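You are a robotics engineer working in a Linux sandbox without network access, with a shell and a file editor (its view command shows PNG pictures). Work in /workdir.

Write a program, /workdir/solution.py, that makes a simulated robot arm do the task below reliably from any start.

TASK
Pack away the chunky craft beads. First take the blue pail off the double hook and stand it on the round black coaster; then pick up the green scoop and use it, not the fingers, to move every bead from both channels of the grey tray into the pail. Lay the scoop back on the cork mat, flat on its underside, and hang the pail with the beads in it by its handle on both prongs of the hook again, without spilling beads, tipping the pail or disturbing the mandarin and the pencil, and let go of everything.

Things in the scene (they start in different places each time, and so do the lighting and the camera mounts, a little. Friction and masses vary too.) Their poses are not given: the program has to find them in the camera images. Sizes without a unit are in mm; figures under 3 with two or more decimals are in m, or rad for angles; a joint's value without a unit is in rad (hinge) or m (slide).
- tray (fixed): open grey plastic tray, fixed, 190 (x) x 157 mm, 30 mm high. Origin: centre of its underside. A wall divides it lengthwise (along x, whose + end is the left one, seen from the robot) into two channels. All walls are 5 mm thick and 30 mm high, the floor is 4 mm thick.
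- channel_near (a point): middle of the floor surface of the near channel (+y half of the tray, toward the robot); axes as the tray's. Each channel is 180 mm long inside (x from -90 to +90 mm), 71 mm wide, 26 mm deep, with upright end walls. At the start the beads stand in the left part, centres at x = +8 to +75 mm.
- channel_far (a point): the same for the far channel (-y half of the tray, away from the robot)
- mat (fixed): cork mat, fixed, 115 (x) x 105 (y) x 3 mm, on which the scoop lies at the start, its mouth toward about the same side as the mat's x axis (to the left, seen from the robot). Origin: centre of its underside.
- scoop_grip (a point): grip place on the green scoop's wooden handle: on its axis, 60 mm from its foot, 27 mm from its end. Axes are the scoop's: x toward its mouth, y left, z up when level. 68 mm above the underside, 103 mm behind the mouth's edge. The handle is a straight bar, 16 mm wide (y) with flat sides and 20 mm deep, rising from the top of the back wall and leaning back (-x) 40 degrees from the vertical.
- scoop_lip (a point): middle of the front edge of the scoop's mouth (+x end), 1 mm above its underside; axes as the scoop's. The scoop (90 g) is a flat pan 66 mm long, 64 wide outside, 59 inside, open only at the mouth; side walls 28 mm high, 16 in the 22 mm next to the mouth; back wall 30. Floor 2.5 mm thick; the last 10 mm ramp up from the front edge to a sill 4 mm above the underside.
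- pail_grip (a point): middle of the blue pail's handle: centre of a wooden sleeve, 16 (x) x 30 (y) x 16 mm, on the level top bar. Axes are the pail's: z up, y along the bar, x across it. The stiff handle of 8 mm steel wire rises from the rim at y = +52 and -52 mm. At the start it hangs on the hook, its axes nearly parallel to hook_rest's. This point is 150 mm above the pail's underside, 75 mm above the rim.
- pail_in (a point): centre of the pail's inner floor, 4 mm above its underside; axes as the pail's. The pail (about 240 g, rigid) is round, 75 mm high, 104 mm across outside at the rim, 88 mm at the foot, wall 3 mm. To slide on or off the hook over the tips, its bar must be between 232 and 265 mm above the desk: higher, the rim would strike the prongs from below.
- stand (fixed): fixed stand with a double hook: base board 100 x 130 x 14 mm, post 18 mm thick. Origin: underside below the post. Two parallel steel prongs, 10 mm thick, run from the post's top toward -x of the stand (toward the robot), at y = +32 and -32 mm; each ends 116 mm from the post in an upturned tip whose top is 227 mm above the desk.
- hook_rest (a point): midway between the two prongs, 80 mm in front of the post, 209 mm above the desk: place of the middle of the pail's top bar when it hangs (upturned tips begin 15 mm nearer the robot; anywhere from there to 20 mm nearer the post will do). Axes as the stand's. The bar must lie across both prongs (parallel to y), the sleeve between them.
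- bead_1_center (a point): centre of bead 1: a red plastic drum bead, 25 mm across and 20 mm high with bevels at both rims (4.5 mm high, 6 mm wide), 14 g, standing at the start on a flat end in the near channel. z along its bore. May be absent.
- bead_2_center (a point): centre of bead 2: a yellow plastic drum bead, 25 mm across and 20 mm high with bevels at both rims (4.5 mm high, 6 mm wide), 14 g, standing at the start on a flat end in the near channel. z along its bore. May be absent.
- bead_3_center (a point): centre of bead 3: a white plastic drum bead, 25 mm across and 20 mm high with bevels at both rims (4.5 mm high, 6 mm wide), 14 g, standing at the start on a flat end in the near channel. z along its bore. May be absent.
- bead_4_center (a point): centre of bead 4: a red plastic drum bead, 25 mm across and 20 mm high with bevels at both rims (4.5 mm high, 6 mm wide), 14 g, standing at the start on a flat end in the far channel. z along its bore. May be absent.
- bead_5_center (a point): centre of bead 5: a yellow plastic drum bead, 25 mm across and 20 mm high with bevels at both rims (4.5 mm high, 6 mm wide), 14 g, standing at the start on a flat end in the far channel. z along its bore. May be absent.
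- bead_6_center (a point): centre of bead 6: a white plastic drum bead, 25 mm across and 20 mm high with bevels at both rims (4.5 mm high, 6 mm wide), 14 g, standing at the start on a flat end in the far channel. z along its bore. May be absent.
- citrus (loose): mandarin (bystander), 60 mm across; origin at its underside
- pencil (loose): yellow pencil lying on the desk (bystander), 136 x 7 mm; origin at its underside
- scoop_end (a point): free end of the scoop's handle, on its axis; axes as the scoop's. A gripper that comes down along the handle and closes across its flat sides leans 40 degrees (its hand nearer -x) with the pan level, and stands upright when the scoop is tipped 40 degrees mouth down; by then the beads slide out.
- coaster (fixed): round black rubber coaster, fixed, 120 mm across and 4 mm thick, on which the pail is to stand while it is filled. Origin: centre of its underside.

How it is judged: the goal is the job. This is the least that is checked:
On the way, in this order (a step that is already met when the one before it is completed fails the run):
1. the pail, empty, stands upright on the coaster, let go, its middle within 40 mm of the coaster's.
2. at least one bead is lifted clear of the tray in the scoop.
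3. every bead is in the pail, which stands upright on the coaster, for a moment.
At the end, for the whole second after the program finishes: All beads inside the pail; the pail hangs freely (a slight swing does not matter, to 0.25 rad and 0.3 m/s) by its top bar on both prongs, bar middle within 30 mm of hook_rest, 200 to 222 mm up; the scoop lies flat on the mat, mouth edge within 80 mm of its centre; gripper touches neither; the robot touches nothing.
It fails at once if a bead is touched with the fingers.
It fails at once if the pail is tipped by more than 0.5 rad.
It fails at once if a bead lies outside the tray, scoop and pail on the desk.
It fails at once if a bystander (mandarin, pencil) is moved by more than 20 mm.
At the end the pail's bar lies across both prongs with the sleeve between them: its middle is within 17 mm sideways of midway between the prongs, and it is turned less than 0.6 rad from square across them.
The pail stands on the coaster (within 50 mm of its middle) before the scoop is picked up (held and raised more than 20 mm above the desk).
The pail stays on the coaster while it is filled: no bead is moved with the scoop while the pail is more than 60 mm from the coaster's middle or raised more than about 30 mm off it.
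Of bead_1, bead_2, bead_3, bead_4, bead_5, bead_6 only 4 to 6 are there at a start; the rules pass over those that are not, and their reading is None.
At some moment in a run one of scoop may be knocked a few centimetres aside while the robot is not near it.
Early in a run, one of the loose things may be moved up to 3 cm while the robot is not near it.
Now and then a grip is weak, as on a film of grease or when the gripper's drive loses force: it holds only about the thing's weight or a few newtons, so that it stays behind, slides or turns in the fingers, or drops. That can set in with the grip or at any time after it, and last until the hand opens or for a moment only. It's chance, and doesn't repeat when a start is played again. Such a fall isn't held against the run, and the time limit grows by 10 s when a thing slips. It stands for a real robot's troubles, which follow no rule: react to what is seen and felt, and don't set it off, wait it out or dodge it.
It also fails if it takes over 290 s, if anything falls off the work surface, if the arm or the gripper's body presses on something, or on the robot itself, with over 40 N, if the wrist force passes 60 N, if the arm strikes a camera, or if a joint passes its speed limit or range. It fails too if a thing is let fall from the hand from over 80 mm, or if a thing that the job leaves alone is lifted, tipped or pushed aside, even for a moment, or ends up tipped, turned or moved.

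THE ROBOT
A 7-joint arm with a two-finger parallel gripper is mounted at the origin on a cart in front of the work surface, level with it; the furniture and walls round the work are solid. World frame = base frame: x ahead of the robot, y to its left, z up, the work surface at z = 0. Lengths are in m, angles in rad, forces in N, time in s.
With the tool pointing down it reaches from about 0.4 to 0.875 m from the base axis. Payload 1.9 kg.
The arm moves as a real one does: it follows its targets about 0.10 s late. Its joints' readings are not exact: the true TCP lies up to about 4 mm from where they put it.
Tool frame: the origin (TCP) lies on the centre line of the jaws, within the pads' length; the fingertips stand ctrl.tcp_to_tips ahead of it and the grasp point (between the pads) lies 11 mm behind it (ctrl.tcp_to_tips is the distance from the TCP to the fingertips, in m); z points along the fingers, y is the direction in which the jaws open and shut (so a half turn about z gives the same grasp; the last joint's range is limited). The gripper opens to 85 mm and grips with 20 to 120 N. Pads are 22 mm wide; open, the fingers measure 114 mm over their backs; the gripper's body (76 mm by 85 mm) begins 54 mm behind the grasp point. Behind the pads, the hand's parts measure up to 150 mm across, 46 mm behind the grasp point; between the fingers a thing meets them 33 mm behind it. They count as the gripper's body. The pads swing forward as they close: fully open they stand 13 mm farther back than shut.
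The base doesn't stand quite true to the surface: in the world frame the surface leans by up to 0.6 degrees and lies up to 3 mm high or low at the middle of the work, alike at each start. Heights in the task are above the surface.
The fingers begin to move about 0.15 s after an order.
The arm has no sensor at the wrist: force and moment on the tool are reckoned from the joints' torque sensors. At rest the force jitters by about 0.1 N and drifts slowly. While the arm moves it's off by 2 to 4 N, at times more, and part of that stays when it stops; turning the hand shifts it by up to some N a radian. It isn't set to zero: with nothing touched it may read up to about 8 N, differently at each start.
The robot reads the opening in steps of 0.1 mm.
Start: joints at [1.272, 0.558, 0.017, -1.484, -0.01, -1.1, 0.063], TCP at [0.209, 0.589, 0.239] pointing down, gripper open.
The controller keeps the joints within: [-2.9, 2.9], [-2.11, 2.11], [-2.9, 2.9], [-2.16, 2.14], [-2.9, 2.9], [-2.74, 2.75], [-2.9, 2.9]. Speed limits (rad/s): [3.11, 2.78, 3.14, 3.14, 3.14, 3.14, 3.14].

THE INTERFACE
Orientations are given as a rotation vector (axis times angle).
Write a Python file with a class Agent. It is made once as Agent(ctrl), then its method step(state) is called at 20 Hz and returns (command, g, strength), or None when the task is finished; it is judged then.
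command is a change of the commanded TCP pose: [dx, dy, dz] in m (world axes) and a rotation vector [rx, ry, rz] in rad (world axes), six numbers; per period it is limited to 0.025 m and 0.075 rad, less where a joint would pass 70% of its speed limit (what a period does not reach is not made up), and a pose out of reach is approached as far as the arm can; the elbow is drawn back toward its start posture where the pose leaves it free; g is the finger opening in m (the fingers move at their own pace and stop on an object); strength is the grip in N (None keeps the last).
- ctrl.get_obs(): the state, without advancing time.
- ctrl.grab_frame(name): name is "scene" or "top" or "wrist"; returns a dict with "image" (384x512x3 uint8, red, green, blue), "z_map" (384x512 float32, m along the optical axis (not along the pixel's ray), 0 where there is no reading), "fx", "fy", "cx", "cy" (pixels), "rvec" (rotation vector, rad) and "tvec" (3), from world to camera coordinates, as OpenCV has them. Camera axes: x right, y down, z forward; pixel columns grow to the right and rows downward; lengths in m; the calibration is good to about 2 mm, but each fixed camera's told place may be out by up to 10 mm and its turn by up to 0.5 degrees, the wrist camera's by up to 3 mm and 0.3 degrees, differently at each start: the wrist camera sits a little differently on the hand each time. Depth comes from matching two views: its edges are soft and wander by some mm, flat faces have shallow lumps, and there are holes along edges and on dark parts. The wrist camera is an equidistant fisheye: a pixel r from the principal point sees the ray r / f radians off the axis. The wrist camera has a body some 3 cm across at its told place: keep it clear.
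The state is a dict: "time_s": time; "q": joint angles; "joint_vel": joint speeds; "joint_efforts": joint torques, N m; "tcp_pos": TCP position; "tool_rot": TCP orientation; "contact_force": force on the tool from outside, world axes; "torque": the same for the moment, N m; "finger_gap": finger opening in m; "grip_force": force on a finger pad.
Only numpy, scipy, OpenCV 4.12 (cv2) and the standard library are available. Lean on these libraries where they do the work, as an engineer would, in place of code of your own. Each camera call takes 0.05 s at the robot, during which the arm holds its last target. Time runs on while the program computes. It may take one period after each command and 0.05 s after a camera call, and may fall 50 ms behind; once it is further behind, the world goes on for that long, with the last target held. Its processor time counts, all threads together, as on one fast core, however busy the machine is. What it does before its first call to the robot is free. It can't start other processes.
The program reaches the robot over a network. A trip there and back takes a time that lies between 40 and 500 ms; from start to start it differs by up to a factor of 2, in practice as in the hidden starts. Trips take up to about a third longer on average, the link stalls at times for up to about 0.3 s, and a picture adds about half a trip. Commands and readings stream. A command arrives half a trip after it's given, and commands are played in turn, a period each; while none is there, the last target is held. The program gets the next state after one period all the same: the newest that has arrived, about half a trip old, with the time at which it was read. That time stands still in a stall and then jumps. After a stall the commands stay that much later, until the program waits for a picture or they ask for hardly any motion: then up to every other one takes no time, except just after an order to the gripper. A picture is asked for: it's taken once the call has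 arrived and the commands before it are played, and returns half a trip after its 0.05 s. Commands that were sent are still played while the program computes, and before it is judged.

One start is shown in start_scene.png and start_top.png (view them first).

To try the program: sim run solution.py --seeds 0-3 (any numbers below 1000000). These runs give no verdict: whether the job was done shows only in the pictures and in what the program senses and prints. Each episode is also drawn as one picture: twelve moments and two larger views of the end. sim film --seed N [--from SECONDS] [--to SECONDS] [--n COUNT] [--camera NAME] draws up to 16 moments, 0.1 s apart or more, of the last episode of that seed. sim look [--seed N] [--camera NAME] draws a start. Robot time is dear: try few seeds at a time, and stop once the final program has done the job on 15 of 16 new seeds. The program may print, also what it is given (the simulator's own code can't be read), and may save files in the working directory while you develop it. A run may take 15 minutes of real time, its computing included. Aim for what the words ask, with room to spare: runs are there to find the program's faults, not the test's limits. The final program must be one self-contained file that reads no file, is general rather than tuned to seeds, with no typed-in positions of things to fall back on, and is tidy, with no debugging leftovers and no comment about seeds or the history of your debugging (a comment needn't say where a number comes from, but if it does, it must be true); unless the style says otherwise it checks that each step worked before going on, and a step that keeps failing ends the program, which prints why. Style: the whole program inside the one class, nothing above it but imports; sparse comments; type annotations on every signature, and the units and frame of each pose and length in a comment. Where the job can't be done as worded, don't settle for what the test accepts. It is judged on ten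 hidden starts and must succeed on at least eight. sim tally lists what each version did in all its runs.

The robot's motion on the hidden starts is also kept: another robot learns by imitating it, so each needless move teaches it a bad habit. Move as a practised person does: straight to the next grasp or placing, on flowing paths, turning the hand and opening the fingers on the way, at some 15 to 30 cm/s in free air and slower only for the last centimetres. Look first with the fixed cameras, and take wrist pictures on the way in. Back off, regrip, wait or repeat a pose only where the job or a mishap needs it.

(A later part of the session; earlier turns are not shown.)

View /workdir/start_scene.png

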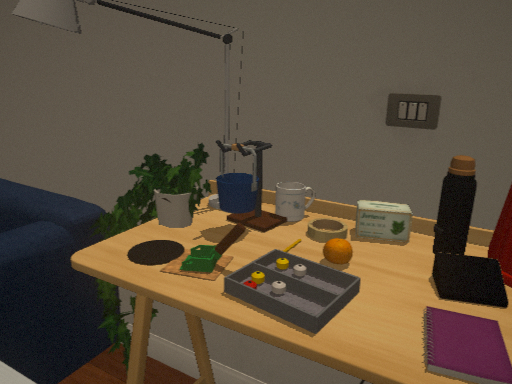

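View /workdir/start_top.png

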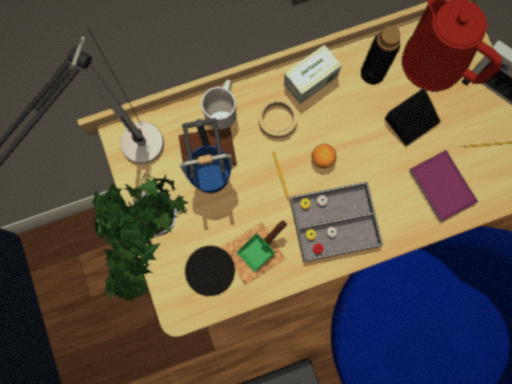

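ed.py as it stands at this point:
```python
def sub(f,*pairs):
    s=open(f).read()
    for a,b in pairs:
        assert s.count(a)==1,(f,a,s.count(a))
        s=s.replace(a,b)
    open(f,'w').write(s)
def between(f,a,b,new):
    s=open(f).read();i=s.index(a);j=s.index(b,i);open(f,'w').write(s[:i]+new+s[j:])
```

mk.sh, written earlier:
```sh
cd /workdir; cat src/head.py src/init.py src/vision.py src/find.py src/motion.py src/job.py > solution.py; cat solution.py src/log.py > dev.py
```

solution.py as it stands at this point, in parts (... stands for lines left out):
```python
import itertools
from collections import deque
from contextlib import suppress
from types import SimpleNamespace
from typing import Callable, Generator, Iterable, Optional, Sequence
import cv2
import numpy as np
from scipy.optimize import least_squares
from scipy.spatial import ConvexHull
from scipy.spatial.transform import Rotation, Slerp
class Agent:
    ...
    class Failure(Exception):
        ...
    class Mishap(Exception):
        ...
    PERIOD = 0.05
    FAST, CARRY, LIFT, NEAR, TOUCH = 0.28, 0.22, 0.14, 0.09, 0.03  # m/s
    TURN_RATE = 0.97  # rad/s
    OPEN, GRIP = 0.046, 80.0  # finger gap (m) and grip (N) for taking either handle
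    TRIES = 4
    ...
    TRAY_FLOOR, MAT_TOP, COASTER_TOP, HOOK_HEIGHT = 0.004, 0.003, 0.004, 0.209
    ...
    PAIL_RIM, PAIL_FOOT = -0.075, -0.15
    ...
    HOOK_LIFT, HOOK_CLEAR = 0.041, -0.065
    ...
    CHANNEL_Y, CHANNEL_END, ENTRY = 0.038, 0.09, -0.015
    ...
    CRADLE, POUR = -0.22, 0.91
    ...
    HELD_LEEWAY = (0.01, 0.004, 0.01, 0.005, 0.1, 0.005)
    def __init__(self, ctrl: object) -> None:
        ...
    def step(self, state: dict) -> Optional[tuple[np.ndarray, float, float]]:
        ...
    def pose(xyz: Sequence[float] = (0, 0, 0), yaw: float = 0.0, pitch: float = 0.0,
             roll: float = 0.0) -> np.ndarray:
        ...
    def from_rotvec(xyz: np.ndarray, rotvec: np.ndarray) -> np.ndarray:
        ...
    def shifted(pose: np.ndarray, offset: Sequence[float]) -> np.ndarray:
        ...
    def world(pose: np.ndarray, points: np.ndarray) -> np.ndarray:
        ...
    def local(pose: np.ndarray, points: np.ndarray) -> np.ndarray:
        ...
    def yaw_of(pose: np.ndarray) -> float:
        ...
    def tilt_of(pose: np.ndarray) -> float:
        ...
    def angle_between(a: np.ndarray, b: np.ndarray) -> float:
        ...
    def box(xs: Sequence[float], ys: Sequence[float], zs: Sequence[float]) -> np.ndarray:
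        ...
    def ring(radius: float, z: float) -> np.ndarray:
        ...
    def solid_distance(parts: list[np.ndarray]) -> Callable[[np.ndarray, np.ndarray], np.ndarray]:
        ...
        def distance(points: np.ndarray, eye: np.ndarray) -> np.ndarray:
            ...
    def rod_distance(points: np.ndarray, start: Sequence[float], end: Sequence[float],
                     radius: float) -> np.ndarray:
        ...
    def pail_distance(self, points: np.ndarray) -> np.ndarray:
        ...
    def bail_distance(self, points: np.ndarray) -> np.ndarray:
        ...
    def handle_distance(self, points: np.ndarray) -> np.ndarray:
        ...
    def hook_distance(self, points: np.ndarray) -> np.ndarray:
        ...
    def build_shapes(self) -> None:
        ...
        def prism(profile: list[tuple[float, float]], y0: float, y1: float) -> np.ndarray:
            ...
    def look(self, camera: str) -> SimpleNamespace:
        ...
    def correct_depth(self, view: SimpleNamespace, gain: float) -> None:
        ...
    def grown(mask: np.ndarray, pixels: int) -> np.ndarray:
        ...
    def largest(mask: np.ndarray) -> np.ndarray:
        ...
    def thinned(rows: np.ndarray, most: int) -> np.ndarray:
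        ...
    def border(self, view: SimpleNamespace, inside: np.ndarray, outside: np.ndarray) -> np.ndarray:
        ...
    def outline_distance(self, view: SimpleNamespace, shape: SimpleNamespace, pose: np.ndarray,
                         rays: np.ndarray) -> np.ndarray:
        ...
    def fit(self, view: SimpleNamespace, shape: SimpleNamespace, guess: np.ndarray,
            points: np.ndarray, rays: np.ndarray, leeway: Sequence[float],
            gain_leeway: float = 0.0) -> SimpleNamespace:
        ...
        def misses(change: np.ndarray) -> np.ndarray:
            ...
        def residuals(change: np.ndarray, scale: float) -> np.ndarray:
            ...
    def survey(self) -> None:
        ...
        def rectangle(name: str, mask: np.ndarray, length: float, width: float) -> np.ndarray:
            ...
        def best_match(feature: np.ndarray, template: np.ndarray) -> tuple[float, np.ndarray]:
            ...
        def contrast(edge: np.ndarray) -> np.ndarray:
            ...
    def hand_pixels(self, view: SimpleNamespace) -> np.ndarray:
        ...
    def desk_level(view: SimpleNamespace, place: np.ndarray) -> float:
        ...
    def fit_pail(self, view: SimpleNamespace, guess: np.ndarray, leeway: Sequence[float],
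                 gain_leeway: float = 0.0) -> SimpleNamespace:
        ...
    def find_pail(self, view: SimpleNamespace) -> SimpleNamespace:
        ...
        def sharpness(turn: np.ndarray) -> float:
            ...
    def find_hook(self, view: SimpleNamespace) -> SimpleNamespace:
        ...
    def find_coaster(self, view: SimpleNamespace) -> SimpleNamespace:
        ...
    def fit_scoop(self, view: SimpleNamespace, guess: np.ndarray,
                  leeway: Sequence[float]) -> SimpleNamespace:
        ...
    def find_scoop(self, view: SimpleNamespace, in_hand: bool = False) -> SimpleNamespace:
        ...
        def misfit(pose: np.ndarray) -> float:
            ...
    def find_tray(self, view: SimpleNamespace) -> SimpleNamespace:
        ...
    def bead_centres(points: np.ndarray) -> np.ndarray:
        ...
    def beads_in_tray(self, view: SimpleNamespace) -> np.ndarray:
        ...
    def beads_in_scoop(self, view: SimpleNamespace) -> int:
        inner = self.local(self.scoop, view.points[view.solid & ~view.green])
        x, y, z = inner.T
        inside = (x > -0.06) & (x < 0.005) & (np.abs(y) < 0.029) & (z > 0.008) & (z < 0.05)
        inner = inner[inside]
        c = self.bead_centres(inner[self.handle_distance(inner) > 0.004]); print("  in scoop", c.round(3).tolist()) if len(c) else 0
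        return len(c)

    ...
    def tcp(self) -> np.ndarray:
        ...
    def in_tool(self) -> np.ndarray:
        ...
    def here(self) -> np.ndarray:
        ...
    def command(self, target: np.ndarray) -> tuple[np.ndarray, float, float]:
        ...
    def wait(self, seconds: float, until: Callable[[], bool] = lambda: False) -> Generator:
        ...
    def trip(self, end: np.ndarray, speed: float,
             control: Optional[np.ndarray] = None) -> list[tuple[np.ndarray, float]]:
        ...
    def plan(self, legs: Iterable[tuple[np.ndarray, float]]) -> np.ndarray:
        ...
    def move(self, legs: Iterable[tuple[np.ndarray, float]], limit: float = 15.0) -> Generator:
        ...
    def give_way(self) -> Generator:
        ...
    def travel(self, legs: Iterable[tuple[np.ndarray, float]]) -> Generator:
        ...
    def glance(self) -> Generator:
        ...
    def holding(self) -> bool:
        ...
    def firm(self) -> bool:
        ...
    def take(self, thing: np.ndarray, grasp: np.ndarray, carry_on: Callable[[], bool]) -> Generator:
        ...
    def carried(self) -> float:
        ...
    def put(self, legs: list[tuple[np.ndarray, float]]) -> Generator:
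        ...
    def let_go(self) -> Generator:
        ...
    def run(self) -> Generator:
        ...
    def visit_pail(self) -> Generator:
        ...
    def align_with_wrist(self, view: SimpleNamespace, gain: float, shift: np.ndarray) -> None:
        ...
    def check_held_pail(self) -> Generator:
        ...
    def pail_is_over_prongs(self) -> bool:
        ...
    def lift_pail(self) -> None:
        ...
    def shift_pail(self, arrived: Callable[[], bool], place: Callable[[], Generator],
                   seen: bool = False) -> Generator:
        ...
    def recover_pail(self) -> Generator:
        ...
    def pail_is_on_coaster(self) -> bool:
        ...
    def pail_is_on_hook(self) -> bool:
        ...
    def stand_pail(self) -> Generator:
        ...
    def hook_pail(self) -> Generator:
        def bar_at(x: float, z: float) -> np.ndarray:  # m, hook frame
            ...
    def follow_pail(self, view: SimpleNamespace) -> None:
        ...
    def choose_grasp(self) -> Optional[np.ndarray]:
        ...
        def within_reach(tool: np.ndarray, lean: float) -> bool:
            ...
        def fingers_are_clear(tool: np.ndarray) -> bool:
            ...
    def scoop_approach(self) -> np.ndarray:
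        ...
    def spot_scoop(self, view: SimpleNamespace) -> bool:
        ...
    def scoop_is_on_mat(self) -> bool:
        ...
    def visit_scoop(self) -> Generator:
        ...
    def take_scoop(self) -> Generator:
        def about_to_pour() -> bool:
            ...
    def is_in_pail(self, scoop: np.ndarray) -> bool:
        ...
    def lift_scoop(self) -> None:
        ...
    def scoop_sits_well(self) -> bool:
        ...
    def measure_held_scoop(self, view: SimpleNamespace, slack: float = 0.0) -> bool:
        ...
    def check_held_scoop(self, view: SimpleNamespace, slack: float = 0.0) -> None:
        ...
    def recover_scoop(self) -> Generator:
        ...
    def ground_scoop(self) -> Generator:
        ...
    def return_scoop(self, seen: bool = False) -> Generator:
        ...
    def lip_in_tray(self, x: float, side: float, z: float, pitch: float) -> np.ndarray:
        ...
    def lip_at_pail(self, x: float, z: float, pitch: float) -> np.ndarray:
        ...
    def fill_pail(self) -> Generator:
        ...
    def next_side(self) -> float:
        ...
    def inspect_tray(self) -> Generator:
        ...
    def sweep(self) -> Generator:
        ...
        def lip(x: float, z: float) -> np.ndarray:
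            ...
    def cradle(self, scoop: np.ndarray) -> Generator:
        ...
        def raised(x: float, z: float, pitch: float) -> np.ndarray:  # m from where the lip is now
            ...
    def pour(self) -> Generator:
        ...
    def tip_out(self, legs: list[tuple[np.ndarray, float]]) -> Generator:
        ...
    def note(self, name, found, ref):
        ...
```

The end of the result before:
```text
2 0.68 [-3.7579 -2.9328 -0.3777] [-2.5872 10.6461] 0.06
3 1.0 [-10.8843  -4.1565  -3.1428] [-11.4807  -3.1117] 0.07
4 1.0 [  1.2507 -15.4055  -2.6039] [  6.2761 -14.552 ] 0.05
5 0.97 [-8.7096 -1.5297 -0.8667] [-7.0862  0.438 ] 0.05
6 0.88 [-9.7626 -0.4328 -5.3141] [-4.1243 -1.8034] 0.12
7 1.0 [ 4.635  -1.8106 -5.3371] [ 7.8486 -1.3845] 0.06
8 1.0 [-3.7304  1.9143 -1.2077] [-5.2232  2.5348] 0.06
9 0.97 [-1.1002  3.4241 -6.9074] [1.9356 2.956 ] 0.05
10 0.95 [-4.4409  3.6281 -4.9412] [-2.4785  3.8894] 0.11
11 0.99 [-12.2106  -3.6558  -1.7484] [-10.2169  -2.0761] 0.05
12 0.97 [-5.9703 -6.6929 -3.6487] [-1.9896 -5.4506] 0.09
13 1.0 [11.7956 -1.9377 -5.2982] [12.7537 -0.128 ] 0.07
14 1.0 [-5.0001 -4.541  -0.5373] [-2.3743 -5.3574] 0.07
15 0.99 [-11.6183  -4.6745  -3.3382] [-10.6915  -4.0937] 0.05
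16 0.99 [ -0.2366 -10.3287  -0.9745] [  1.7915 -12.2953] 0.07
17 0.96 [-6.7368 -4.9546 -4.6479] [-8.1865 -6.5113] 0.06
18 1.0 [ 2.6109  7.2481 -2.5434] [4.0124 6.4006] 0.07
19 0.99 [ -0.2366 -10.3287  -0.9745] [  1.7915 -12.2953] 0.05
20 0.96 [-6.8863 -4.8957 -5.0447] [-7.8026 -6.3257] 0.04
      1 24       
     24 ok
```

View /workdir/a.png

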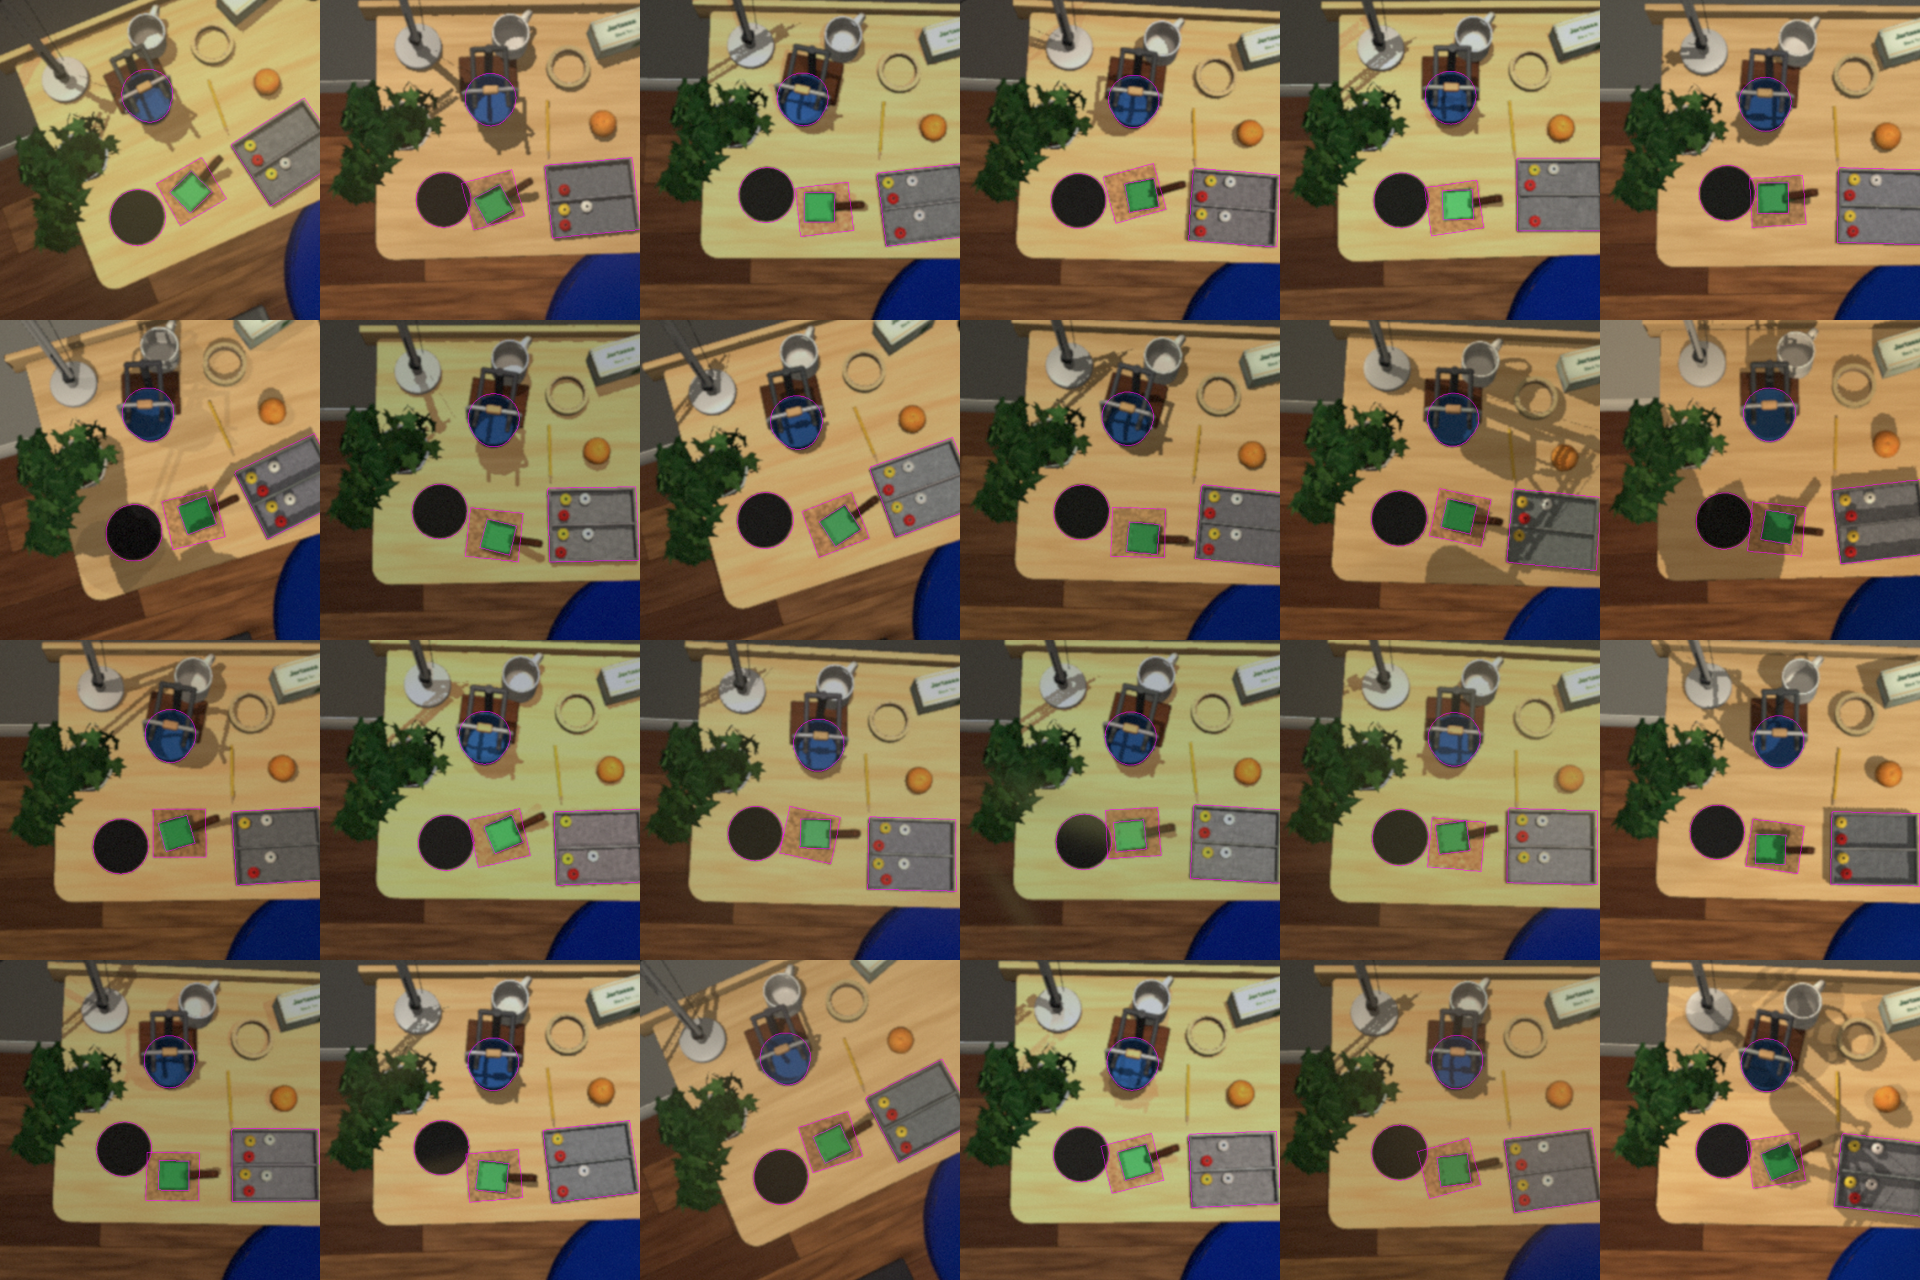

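```bash
cd /workdir; python3 - <<'E'
import re
from ed import *
s=open('src/job.py').read()
i=s.index("\n    def note(");note=s[i:];s=s[:i]
s=re.sub(r'\n *self\.note\(.*','',s)
s=re.sub(r'\n *print\((self\.beads|"load"|"jam").*','',s)
open('src/job.py','w').write(s)
between('src/find.py',"        c = self.bead_centres","\n\n","        return len(self.bead_centres(inner[self.handle_distance(inner) > 0.004]))")
open('src/log.py','a').write(note+'''
for _n, _r in (('find_pail','pail'),('find_hook','pail'),('find_coaster','coaster'),('find_scoop','scoop'),('find_tray','tray')):
    def _w(s, *a, _n=_n, _r=_r, **k):
        f = getattr(Base, _n)(s, *a, **k); s.note(_n, f, getattr(s, _r)); return f
    setattr(Agent, _n, _w)
def _m(s, v, *a, **k):
    T = v.tcp @ s.held; r = Base.measure_held_scoop(s, v, *a, **k); s.note(f'held {r} load {s.load}', SimpleNamespace(pose=s.scoop, quality=1), T); return r
def _b(s, v):
    r = Base.beads_in_tray(s, v); print('beads', len(r), r.round(3).tolist()); return r
def _g(s):
    print('** bump', s.state['time_s'], (s.state['contact_force'] - s.free_force).round(1)); yield from Base.give_way(s)
Agent.measure_held_scoop = _m; Agent.beads_in_tray = _b; Agent.give_way = _g
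''')
E
sh mk.sh; cat -n solution.py | sed -n 1,400p
```

```bash
cd /workdir; cat -n solution.py | sed -n 401,720p
```

```bash
cd /workdir; cat -n solution.py | sed -n '721,$p'
```

```text
     1	import itertools
     2	from collections import deque
     3	from contextlib import suppress
     4	from types import SimpleNamespace
     5	from typing import Callable, Generator, Iterable, Optional, Sequence
     6	
     7	import cv2
     8	import numpy as np
     9	from scipy.optimize import least_squares
    10	from scipy.spatial import ConvexHull
    11	from scipy.spatial.transform import Rotation, Slerp
    12	
    13	
    14	class Agent:
    15	    """Moves the pail to the coaster, scoops the beads into it and hangs it up again.
    16	
    17	    Lengths are in m, angles in rad, forces in N, times in s. A pose is a 4x4 matrix, in the
    18	    world frame unless its comment says otherwise. The things' frames, all with z up:
    19	    pail: middle of the sleeve, y along the bar;  hook: hook_rest, x toward the post;
    20	    scoop: underside below the middle of the lip, x out of the mouth;
    21	    tray, mat, coaster: centre of the underside, the tray's x toward the beads' end.
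    22	    """
    23	
    24	    class Failure(Exception):
    25	        """The job cannot go on."""
    26	
    27	    class Mishap(Exception):
    28	        """The thing in the hand has slid, turned, dropped or met something."""
    29	
    30	    PERIOD = 0.05
    31	    FAST, CARRY, LIFT, NEAR, TOUCH = 0.28, 0.22, 0.14, 0.09, 0.03  # m/s
    32	    TURN_RATE = 0.97  # rad/s
    33	    OPEN, GRIP = 0.046, 80.0  # finger gap (m) and grip (N) for taking either handle
    34	    TRIES = 4
    35	
    36	    # Heights (m) above the desk
    37	    TRAY_FLOOR, MAT_TOP, COASTER_TOP, HOOK_HEIGHT = 0.004, 0.003, 0.004, 0.209
    38	    # z (m) in the pail's frame
    39	    PAIL_RIM, PAIL_FOOT = -0.075, -0.15
    40	    # m, hook frame: z of the bar as it passes over the tips, x at which it is clear of them
    41	    HOOK_LIFT, HOOK_CLEAR = 0.041, -0.065
    42	    # m, tray frame: y of the channels' middles, x of their end walls, x at which the lip enters
    43	    CHANNEL_Y, CHANNEL_END, ENTRY = 0.038, 0.09, -0.015
    44	    # The scoop's pitch (rad) while it carries beads and while it pours
    45	    CRADLE, POUR = -0.22, 0.91
    46	    # How far the held scoop may be from where it is thought to be (m and rad, its own axes)
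    47	    HELD_LEEWAY = (0.01, 0.004, 0.01, 0.005, 0.1, 0.005)
    48	
    49	    def __init__(self, ctrl: object) -> None:
    50	        self.ctrl = ctrl
    51	        self.rays: dict[str, np.ndarray] = {}
    52	        self.depth_gain = 1.0  # corrects the scale of the wrist camera's depth
    53	        # Tool axes at scoop_grip, in the scoop's frame; the camera is on the side of the mouth
    54	        self.scoop_grip = self.pose((-0.103, 0, 0.068), pitch=-np.radians(40), roll=np.pi)
    55	        # TCP poses for grasping, in the frame of the thing
    56	        self.scoop_grasp = self.scoop_grip @ self.pose((0, 0, 0.008))
    57	        self.pail_grasp = self.pose((0, 0, -0.015), yaw=np.pi / 2, roll=np.pi)
    58	        self.build_shapes()
    59	        self.held: Optional[np.ndarray] = None  # pose of the thing in the hand, tool frame
    60	        self.departure: list[tuple[np.ndarray, float]] = []  # legs with which the next trip begins
    61	        self.carry_on: Callable[[], bool] = lambda: False  # whether to go on if the grip weakens
    62	        self.settling = 0  # periods for which the pads, just shut, may still press the thing down
    63	        self.hook: Optional[np.ndarray] = None
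    64	        self.beads: Optional[np.ndarray] = None  # (x, y) in m, tray frame; None until seen
    65	        self.unsure = False  # whether a mishap may have scattered them
    66	        self.clutter = np.empty((0, 3))  # points (m) on what lies around the scoop's handle
    67	        self.load = 0  # beads in the scoop
    68	        self.gap, self.strength = self.OPEN, self.GRIP
    69	        self.state = ctrl.get_obs()
    70	        self.free_force = self.state["contact_force"]  # the reading with nothing touched
    71	        self.target = self.tcp()  # commanded TCP pose
    72	        self.tool_in_camera = np.linalg.inv(self.look("wrist").eye) @ self.target
    73	        self.job = self.run()
    74	
    75	    def step(self, state: dict) -> Optional[tuple[np.ndarray, float, float]]:
    76	        self.state = state
    77	        try:
    78	            return next(self.job, None)
    79	        except self.Failure as reason:
    80	            print(f"Stopped: {reason}.")
    81	            return None
    82	
    83	    # ---------------------------------------------------------------- geometry
    84	
    85	    @staticmethod
    86	    def pose(xyz: Sequence[float] = (0, 0, 0), yaw: float = 0.0, pitch: float = 0.0,
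    87	             roll: float = 0.0) -> np.ndarray:
    88	        """Pose at xyz (m); a positive pitch (rad) lowers the x axis."""
    89	        pose = np.eye(4)
    90	        pose[:3, :3] = Rotation.from_euler("ZYX", [yaw, pitch, roll]).as_matrix()
    91	        pose[:3, 3] = xyz
    92	        return pose
    93	
    94	    @staticmethod
    95	    def from_rotvec(xyz: np.ndarray, rotvec: np.ndarray) -> np.ndarray:
    96	        pose = np.eye(4)
    97	        pose[:3, :3] = cv2.Rodrigues(np.asarray(rotvec, float))[0]
    98	        pose[:3, 3] = xyz
    99	        return pose
   100	
   101	    @staticmethod
   102	    def shifted(pose: np.ndarray, offset: Sequence[float]) -> np.ndarray:
   103	        """The pose moved by offset (m, world axes)."""
   104	        moved = pose.copy()
   105	        moved[:3, 3] += offset
   106	        return moved
   107	
   108	    @staticmethod
   109	    def world(pose: np.ndarray, points: np.ndarray) -> np.ndarray:
   110	        return np.asarray(points) @ pose[:3, :3].T + pose[:3, 3]
   111	
   112	    @staticmethod
   113	    def local(pose: np.ndarray, points: np.ndarray) -> np.ndarray:
   114	        return (points - pose[:3, 3]) @ pose[:3, :3]
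   115	
   116	    @staticmethod
   117	    def yaw_of(pose: np.ndarray) -> float:
   118	        return float(np.arctan2(-pose[0, 1], pose[1, 1]))
   119	
   120	    @staticmethod
   121	    def tilt_of(pose: np.ndarray) -> float:
   122	        return float(np.arccos(np.clip(pose[2, 2], -1, 1)))
   123	
   124	    @staticmethod
   125	    def angle_between(a: np.ndarray, b: np.ndarray) -> float:
   126	        return float(np.arccos(np.clip((np.sum(a[:3, :3] * b[:3, :3]) - 1) / 2, -1, 1)))
   127	
   128	    # ---------------------------------------------------------------- shapes (m, own frames)
   129	
   130	    @staticmethod
   131	    def box(xs: Sequence[float], ys: Sequence[float], zs: Sequence[float]) -> np.ndarray:
   132	        return np.array(list(itertools.product(xs, ys, zs)), float)
   133	
   134	    @staticmethod
   135	    def ring(radius: float, z: float) -> np.ndarray:
   136	        turn = np.linspace(0, 2 * np.pi, 32, endpoint=False)
   137	        return np.c_[radius * np.cos(turn), radius * np.sin(turn), np.full(32, z)]
   138	
   139	    @staticmethod
   140	    def solid_distance(parts: list[np.ndarray]) -> Callable[[np.ndarray, np.ndarray], np.ndarray]:
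   141	        """Signed distance to those faces of convex parts (given by corners) that an eye can see."""
   142	        hulls = [np.unique(ConvexHull(part).equations.round(9), axis=0) for part in parts]
   143	
   144	        def distance(points: np.ndarray, eye: np.ndarray) -> np.ndarray:
   145	            each = []
   146	            for faces in hulls:
   147	                beyond = faces[:, :3] @ points.T + faces[:, 3:]
   148	                seen = faces[:, :3] @ eye + faces[:, 3] > 0
   149	                front = beyond[seen].max(0, initial=-1)
   150	                each.append(front + np.copysign(beyond[~seen].max(0, initial=0), front))
   151	            return np.choose(np.abs(each).argmin(0), each)
   152	
   153	        return distance
   154	
   155	    @staticmethod
   156	    def rod_distance(points: np.ndarray, start: Sequence[float], end: Sequence[float],
   157	                     radius: float) -> np.ndarray:
   158	        axis, rel = np.subtract(end, start), points - start
   159	        along = np.clip(rel @ axis / (axis @ axis), 0, 1)
   160	        return np.linalg.norm(rel - along[:, None] * axis, axis=1) - radius
   161	
   162	    def pail_distance(self, points: np.ndarray) -> np.ndarray:
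   163	        radial, z = np.hypot(points[:, 0], points[:, 1]), points[:, 2]
   164	        off_wall = np.abs(radial - 0.0505 - (z + 0.075) * 8 / 75) - 0.0015
   165	        wall = np.maximum(off_wall, np.abs(z + 0.1125) - 0.0375)
   166	        floor = np.maximum(radial - 0.042, z + 0.146)
   167	        return np.minimum.reduce([wall, floor, self.bail_distance(points)])
   168	
   169	    def bail_distance(self, points: np.ndarray) -> np.ndarray:
   170	        """Signed distance to the pail's handle: sleeve, bar and legs."""
   171	        folded = np.c_[points[:, 0], np.abs(points[:, 1]), points[:, 2]]
   172	        sleeve = np.abs(points) - (0.005, 0.012, 0.005)
   173	        sleeve = np.linalg.norm(np.maximum(sleeve, 0), axis=1) + np.minimum(sleeve.max(1), 0)
   174	        return np.minimum.reduce([
   175	            sleeve - 0.003,
   176	            self.rod_distance(folded, (0, 0, 0), (0, 0.052, 0), 0.004),
   177	            self.rod_distance(folded, (0, 0.052, 0), (0, 0.052, -0.075), 0.004)])
   178	
   179	    def handle_distance(self, points: np.ndarray) -> np.ndarray:
   180	        """Signed distance to the scoop's handle."""
   181	        inner = self.local(self.scoop_grip, points) - (0, 0, 0.0115)
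   182	        return (np.abs(inner) - (0.01, 0.008, 0.0385)).max(1)
   183	
   184	    def hook_distance(self, points: np.ndarray) -> np.ndarray:
   185	        folded = np.c_[points[:, 0], np.abs(points[:, 1]), points[:, 2]]
   186	        bend, root = (-0.013, 0.032, -0.008), (0.08, 0.032, -0.004)
   187	        return np.minimum.reduce([
   188	            self.rod_distance(folded, (-0.035, 0.032, 0.015), bend, 0.005),
   189	            self.rod_distance(folded, bend, root, 0.005),
   190	            self.rod_distance(folded, root, (0.08, 0, -0.004), 0.006),
   191	            self.rod_distance(folded, (0.08, 0, -0.004), (0.08, 0, -0.19), 0.009)])
   192	
   193	    def build_shapes(self) -> None:
   194	        """Each shape has convex parts that make its outline and a signed distance."""
   195	        def prism(profile: list[tuple[float, float]], y0: float, y1: float) -> np.ndarray:
   196	            return np.array([(x, y, z) for x, z in profile for y in (y0, y1)])
   197	
   198	        side = [(0, 0), (0, 0.004), (-0.003, 0.011), (-0.024, 0.028), (-0.066, 0.028), (-0.066, 0)]
   199	        floor = [(0, 0), (0, 0.001), (-0.008, 0.003), (-0.066, 0.0025), (-0.066, 0)]
   200	        pan = [prism(floor, -0.032, 0.032),
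   201	               prism(side, 0.0295, 0.032), prism(side, -0.032, -0.0295),
   202	               self.box((-0.066, -0.0635), (-0.032, 0.032), (0, 0.03))]
   203	        handle = self.world(self.scoop_grip,
   204	                            self.box((-0.01, 0.01), (-0.008, 0.008), (-0.027, 0.05)))
   205	        self.scoop_shape = SimpleNamespace(parts=pan, distance=self.solid_distance(pan + [handle]))
   206	        self.scoop_corners = np.vstack(pan + [handle])
   207	        self.pan_rim = self.box((-0.066, -0.033, 0), (-0.032, 0, 0.032), (0,))
   208	        self.tray_shape = SimpleNamespace(
   209	            parts=[self.box((-0.095, 0.095), (-0.0785, 0.0785), (0, 0.03))],
   210	            distance=lambda points, eye: points[:, 2] - self.TRAY_FLOOR)
   211	        self.pail_shape = SimpleNamespace(
   212	            parts=[np.vstack([self.ring(0.052, -0.075), self.ring(0.044, -0.15)])],
   213	            distance=lambda points, eye: self.pail_distance(points))
   214	        self.coaster_shape = SimpleNamespace(
   215	            parts=[np.vstack([self.ring(0.06, 0), self.ring(0.06, self.COASTER_TOP)])],
   216	            distance=lambda points, eye: points[:, 2] - self.COASTER_TOP)
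   217	        self.hook_shape = SimpleNamespace(
   218	            parts=[], distance=lambda points, eye: self.hook_distance(points))
   219	
   220	    # ---------------------------------------------------------------- pictures
   221	
   222	    def look(self, camera: str) -> SimpleNamespace:
   223	        """Takes a picture; its points (m) and the camera's pose are in the world frame."""
   224	        frame = self.ctrl.grab_frame(camera)
   225	        self.state = self.ctrl.get_obs()
   226	        if camera not in self.rays:
   227	            rows, cols = np.indices(frame["z_map"].shape)
   228	            x, y = (cols - frame["cx"]) / frame["fx"], (rows - frame["cy"]) / frame["fy"]
   229	            if camera == "wrist":
   230	                off_axis = np.hypot(x, y) + 1e-9
   231	                x, y = np.array([x, y]) * np.tan(off_axis) / off_axis
   232	            self.rays[camera] = np.dstack([x, y, np.ones_like(x)]).astype(np.float32)
   233	        eye = np.linalg.inv(self.from_rotvec(frame["tvec"], frame["rvec"]))
   234	        rays = self.rays[camera]
   235	        depth = frame["z_map"] * np.float32(self.depth_gain if camera == "wrist" else 1)
   236	        points = cv2.transform(rays * depth[..., None], eye[:3])
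   237	        image = cv2.GaussianBlur(frame["image"].astype(np.float32), (3, 3), 0.6) + 1
   238	        red, green, blue = cv2.split(image)
   239	        kernel = np.ones((3, 3), np.uint8)
   240	        step = cv2.morphologyEx(depth, cv2.MORPH_GRADIENT, kernel)
   241	        return SimpleNamespace(
   242	            frame=frame, eye=eye, rays=rays, depth=depth, points=points, image=image,
   243	            solid=(depth > 0) & (step < 0.03 * depth),
   244	            green=(green > np.maximum(1.28 * red - 12, 1.06 * red + 3)) & (green > 1.2 * blue + 3),
   245	            blue=(blue > 1.18 * red) & (blue > 1.1 * green) & (blue > red + 9),
   246	            warm=red > 1.35 * blue)
   247	
   248	    def correct_depth(self, view: SimpleNamespace, gain: float) -> None:
   249	        self.depth_gain *= gain
   250	        view.points = view.eye[:3, 3] + (view.points - view.eye[:3, 3]) * gain
   251	
   252	    @staticmethod
   253	    def grown(mask: np.ndarray, pixels: int) -> np.ndarray:
   254	        return cv2.dilate(mask.astype(np.uint8), np.ones((2 * pixels + 1,) * 2, np.uint8)) > 0
   255	
   256	    @staticmethod
   257	    def largest(mask: np.ndarray) -> np.ndarray:
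   258	        count, labels, stats, _ = cv2.connectedComponentsWithStats(mask.astype(np.uint8))
   259	        return labels == 1 + np.argmax(stats[1:, cv2.CC_STAT_AREA]) if count > 1 else mask
   260	
   261	    @staticmethod
   262	    def thinned(rows: np.ndarray, most: int) -> np.ndarray:
   263	        return rows[np.linspace(0, len(rows) - 1, min(most, len(rows))).astype(int)]
   264	
   265	    def border(self, view: SimpleNamespace, inside: np.ndarray, outside: np.ndarray) -> np.ndarray:
   266	        """Rays (camera frame, at depth 1) along the border between two masks."""
   267	        rays = []
   268	        for a, b in ((np.s_[1:], np.s_[:-1]), (np.s_[:, 1:], np.s_[:, :-1])):
   269	            across = (inside[a] & outside[b]) | (outside[a] & inside[b])
   270	            rays.append((view.rays[a][across] + view.rays[b][across])[:, :2] / 2)
   271	        return np.vstack(rays).astype(float)
   272	
   273	    def outline_distance(self, view: SimpleNamespace, shape: SimpleNamespace, pose: np.ndarray,
   274	                         rays: np.ndarray) -> np.ndarray:
   275	        """How far (m, at the thing's depth) each ray passes outside the shape's outline."""
   276	        distances = []
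   277	        for part in shape.parts:
   278	            corners = self.local(view.eye, self.world(pose, part))
   279	            flat = corners[:, :2] / np.maximum(corners[:, 2:], 0.02)
   280	            hull = flat[cv2.convexHull(flat.astype(np.float32), returnPoints=False)[:, 0]]
   281	            edges = np.diff(hull, axis=0, append=hull[:1])
   282	            normals = edges[:, ::-1] * (1, -1) / (np.hypot(*edges.T)[:, None] + 1e-12)
   283	            beyond = normals @ rays.T - np.sum(normals * hull, 1)[:, None]
   284	            distances.append(beyond.max(0) * corners[:, 2].mean())
   285	        return np.min(distances, 0)
   286	
   287	    def fit(self, view: SimpleNamespace, shape: SimpleNamespace, guess: np.ndarray,
   288	            points: np.ndarray, rays: np.ndarray, leeway: Sequence[float],
   289	            gain_leeway: float = 0.0) -> SimpleNamespace:
   290	        """Fits a shape to depth points and outline rays.
   291	
   292	        leeway: how far it may plausibly lie from the guess, along (m) and about (rad) its own
   293	        axes; gain_leeway: the same for the scale of the depth readings. Returns the pose, that
   294	        scale, and as its quality the share of the data that lies within 3 mm of the shape.
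   295	        """
   296	        points, rays = self.thinned(points, 300).astype(float), self.thinned(rays, 200)
   297	        if len(points) + len(rays) < 40:
   298	            return SimpleNamespace(pose=guess, gain=1.0, quality=0.0)
   299	        leeway = np.r_[leeway, gain_leeway]
   300	        eye = view.eye[:3, 3]
   301	        offsets = points - eye
   302	
   303	        def misses(change: np.ndarray) -> np.ndarray:
   304	            step = change * leeway
   305	            pose = guess @ self.from_rotvec(step[:3], step[3:6])
   306	            miss = shape.distance(self.local(pose, points + step[6] * offsets), self.local(pose, eye))
   307	            if len(rays):
   308	                miss = np.r_[miss, self.outline_distance(view, shape, pose, rays)]
   309	            return miss
   310	
   311	        def residuals(change: np.ndarray, scale: float) -> np.ndarray:
   312	            miss = misses(change) / scale
   313	            return np.r_[miss / (1 + miss ** 2) ** 0.375, 2 * change]
   314	
   315	        change = np.zeros(7)
   316	        for scale in (0.005, 0.0012):
   317	            change = least_squares(residuals, change, args=(scale,), max_nfev=10, ftol=1e-3).x
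   318	        step = change * leeway
   319	        return SimpleNamespace(pose=guess @ self.from_rotvec(step[:3], step[3:6]), gain=1 + step[6],
   320	                               quality=float(np.mean(np.abs(misses(change)) < 0.003)))
   321	
   322	    # ---------------------------------------------------------------- finding things
   323	
   324	    def survey(self) -> None:
   325	        """Rough poses of all things, from a plan view made of the top camera's picture."""
   326	        view, cell = self.look("top"), 0.002
   327	        on_desk = view.solid & (np.abs(view.points[..., 2]) < 0.03) & (view.points[..., 0] > 0.3)
   328	        level = np.median(view.points[on_desk][:, 2])
   329	        view.points[..., 2] -= level
   330	        grid = np.dstack(np.meshgrid(np.arange(0.3, 0.9, cell), np.arange(-0.75, 0.75, cell),
   331	                                     [0.01], indexing="ij"))
   332	        seen, lens = self.local(view.eye, grid), view.frame
   333	        pixels = seen[..., :2] / seen[..., 2:] * (lens["fx"], lens["fy"]) + (lens["cx"], lens["cy"])
   334	        pixels = pixels.astype(np.float32)
   335	        tint = np.log(cv2.GaussianBlur(view.image, (0, 0), 0.8) / np.median(view.image[on_desk], 0))
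   336	        red, green, blue = cv2.split(cv2.remap(tint, pixels, None, cv2.INTER_LINEAR))
   337	        height = np.where(view.depth > 0, view.points[..., 2], 0)
   338	        low = np.abs(cv2.remap(height, pixels, None, cv2.INTER_NEAREST, borderValue=1) - 0.01) < 0.035
   339	
   340	        def rectangle(name: str, mask: np.ndarray, length: float, width: float) -> np.ndarray:
   341	            mask = cv2.morphologyEx(mask.astype(np.uint8), cv2.MORPH_OPEN, np.ones((5, 5), np.uint8))
   342	            found = []
   343	            for contour in cv2.findContours(mask, cv2.RETR_EXTERNAL, cv2.CHAIN_APPROX_SIMPLE)[0]:
   344	                (col, row), sides, degrees = cv2.minAreaRect(contour)
   345	                misfit = np.abs(np.log(np.sort(sides) * cell / (width, length) + 1e-9)).sum()
   346	                centre = grid[0, 0] + (row * cell, col * cell, -grid[0, 0, 2])
   347	                yaw = np.radians(90 - ((degrees + 45) % 90 - 45))
   348	                found.append((misfit, self.pose(centre, yaw)))
   349	            if not found or min(f[0] for f in found) > 0.45:
   350	                raise self.Failure(f"the top camera does not show the {name}")
   351	            return min(found, key=lambda f: f[0])[1]
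   352	
   353	        def best_match(feature: np.ndarray, template: np.ndarray) -> tuple[float, np.ndarray]:
   354	            score = cv2.filter2D(feature.astype(np.float32), -1, template.astype(np.float32))
   355	            return float(score.max()), np.unravel_index(score.argmax(), score.shape)
   356	
   357	        def contrast(edge: np.ndarray) -> np.ndarray:
   358	            """Template from the signed distance (m) to an outline."""
   359	            inner, outer = (edge < 0) & (edge > -0.02), (edge > 0) & (edge < 0.012)
   360	            return inner / inner.sum() - outer / outer.sum()
   361	
   362	        pan = low & (green - red > 0.3) & (blue - red > 0.35) & (green - blue > -0.35)
   363	        self.scoop = rectangle("scoop", pan, 0.066, 0.064) @ self.pose((0.033, 0, self.MAT_TOP))
   364	        self.tray = rectangle("tray", low & (blue - red > 0.22) & (blue - red < 1) & ~pan, 0.19, 0.157)
   365	
   366	        dx, dy = np.mgrid[-45:46, -45:46] * cell
   367	        score, at = best_match(low * np.clip(-(red + green) / 2, 0, 1.2),
   368	                               contrast(np.hypot(dx, dy) - 0.06))
   369	        if score < 0.4:
   370	            raise self.Failure("the top camera does not show the coaster")
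   371	        self.coaster = self.pose((*grid[at][:2], 0))
   372	
   373	        near = np.linalg.norm(grid - self.world(self.scoop, (-0.033, 0, 0)), axis=-1) < 0.13
   374	        cork = near * low * np.maximum(np.clip((red - green) / 0.1, 0, 1), self.grown(pan, 2))
   375	        window = np.ix_(near.any(1), near.any(0))
   376	        matches = []
   377	        for yaw in np.pi / 2 + np.arange(-0.48, 0.5, 0.06):
   378	            along, across = dx * np.cos(yaw) + dy * np.sin(yaw), dy * np.cos(yaw) - dx * np.sin(yaw)
   379	            edge = np.maximum(np.abs(along) - 0.0575, np.abs(across) - 0.0525)
   380	            matches.append((*best_match(cork[window], contrast(edge)), yaw))
   381	        score, at, yaw = max(matches, key=lambda m: m[0])
   382	        if score < 0.25:
   383	            raise self.Failure("the top camera does not show the mat")
   384	        self.mat = self.pose((*grid[window][at][:2], 0), yaw)
   385	
   386	        in_reach = (view.points[..., 0] > 0.3) & (np.abs(height - 0.12) < 0.1)
   387	        blue_parts = (tint[..., 2] - tint[..., 0] > 0.75) & (tint[..., 2] - tint[..., 1] > 0.4)
   388	        body = self.largest(self.grown(blue_parts & in_reach, 4)) & blue_parts
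   389	        if np.sum(body & view.solid) < 50:
   390	            raise self.Failure("the top camera does not show the pail")
   391	        guess = self.pose((*np.median(view.points[body & view.solid], 0)[:2], self.HOOK_HEIGHT))
   392	        filled = cv2.fillConvexPoly(np.zeros(body.shape, np.uint8),
   393	                                    cv2.convexHull(cv2.findNonZero(body.astype(np.uint8))), 1) > 0
   394	        self.pail = self.fit(view, self.pail_shape, guess, np.empty((0, 3)),
   395	                             self.border(view, filled, ~filled), (0.03, 0.03, 0, 0, 0, 0)).pose
   396	
   397	    def hand_pixels(self, view: SimpleNamespace) -> np.ndarray:
   398	        return self.grown((view.depth > 0) & (view.depth < 0.155), 4)
   399	
   400	    @staticmethod
```

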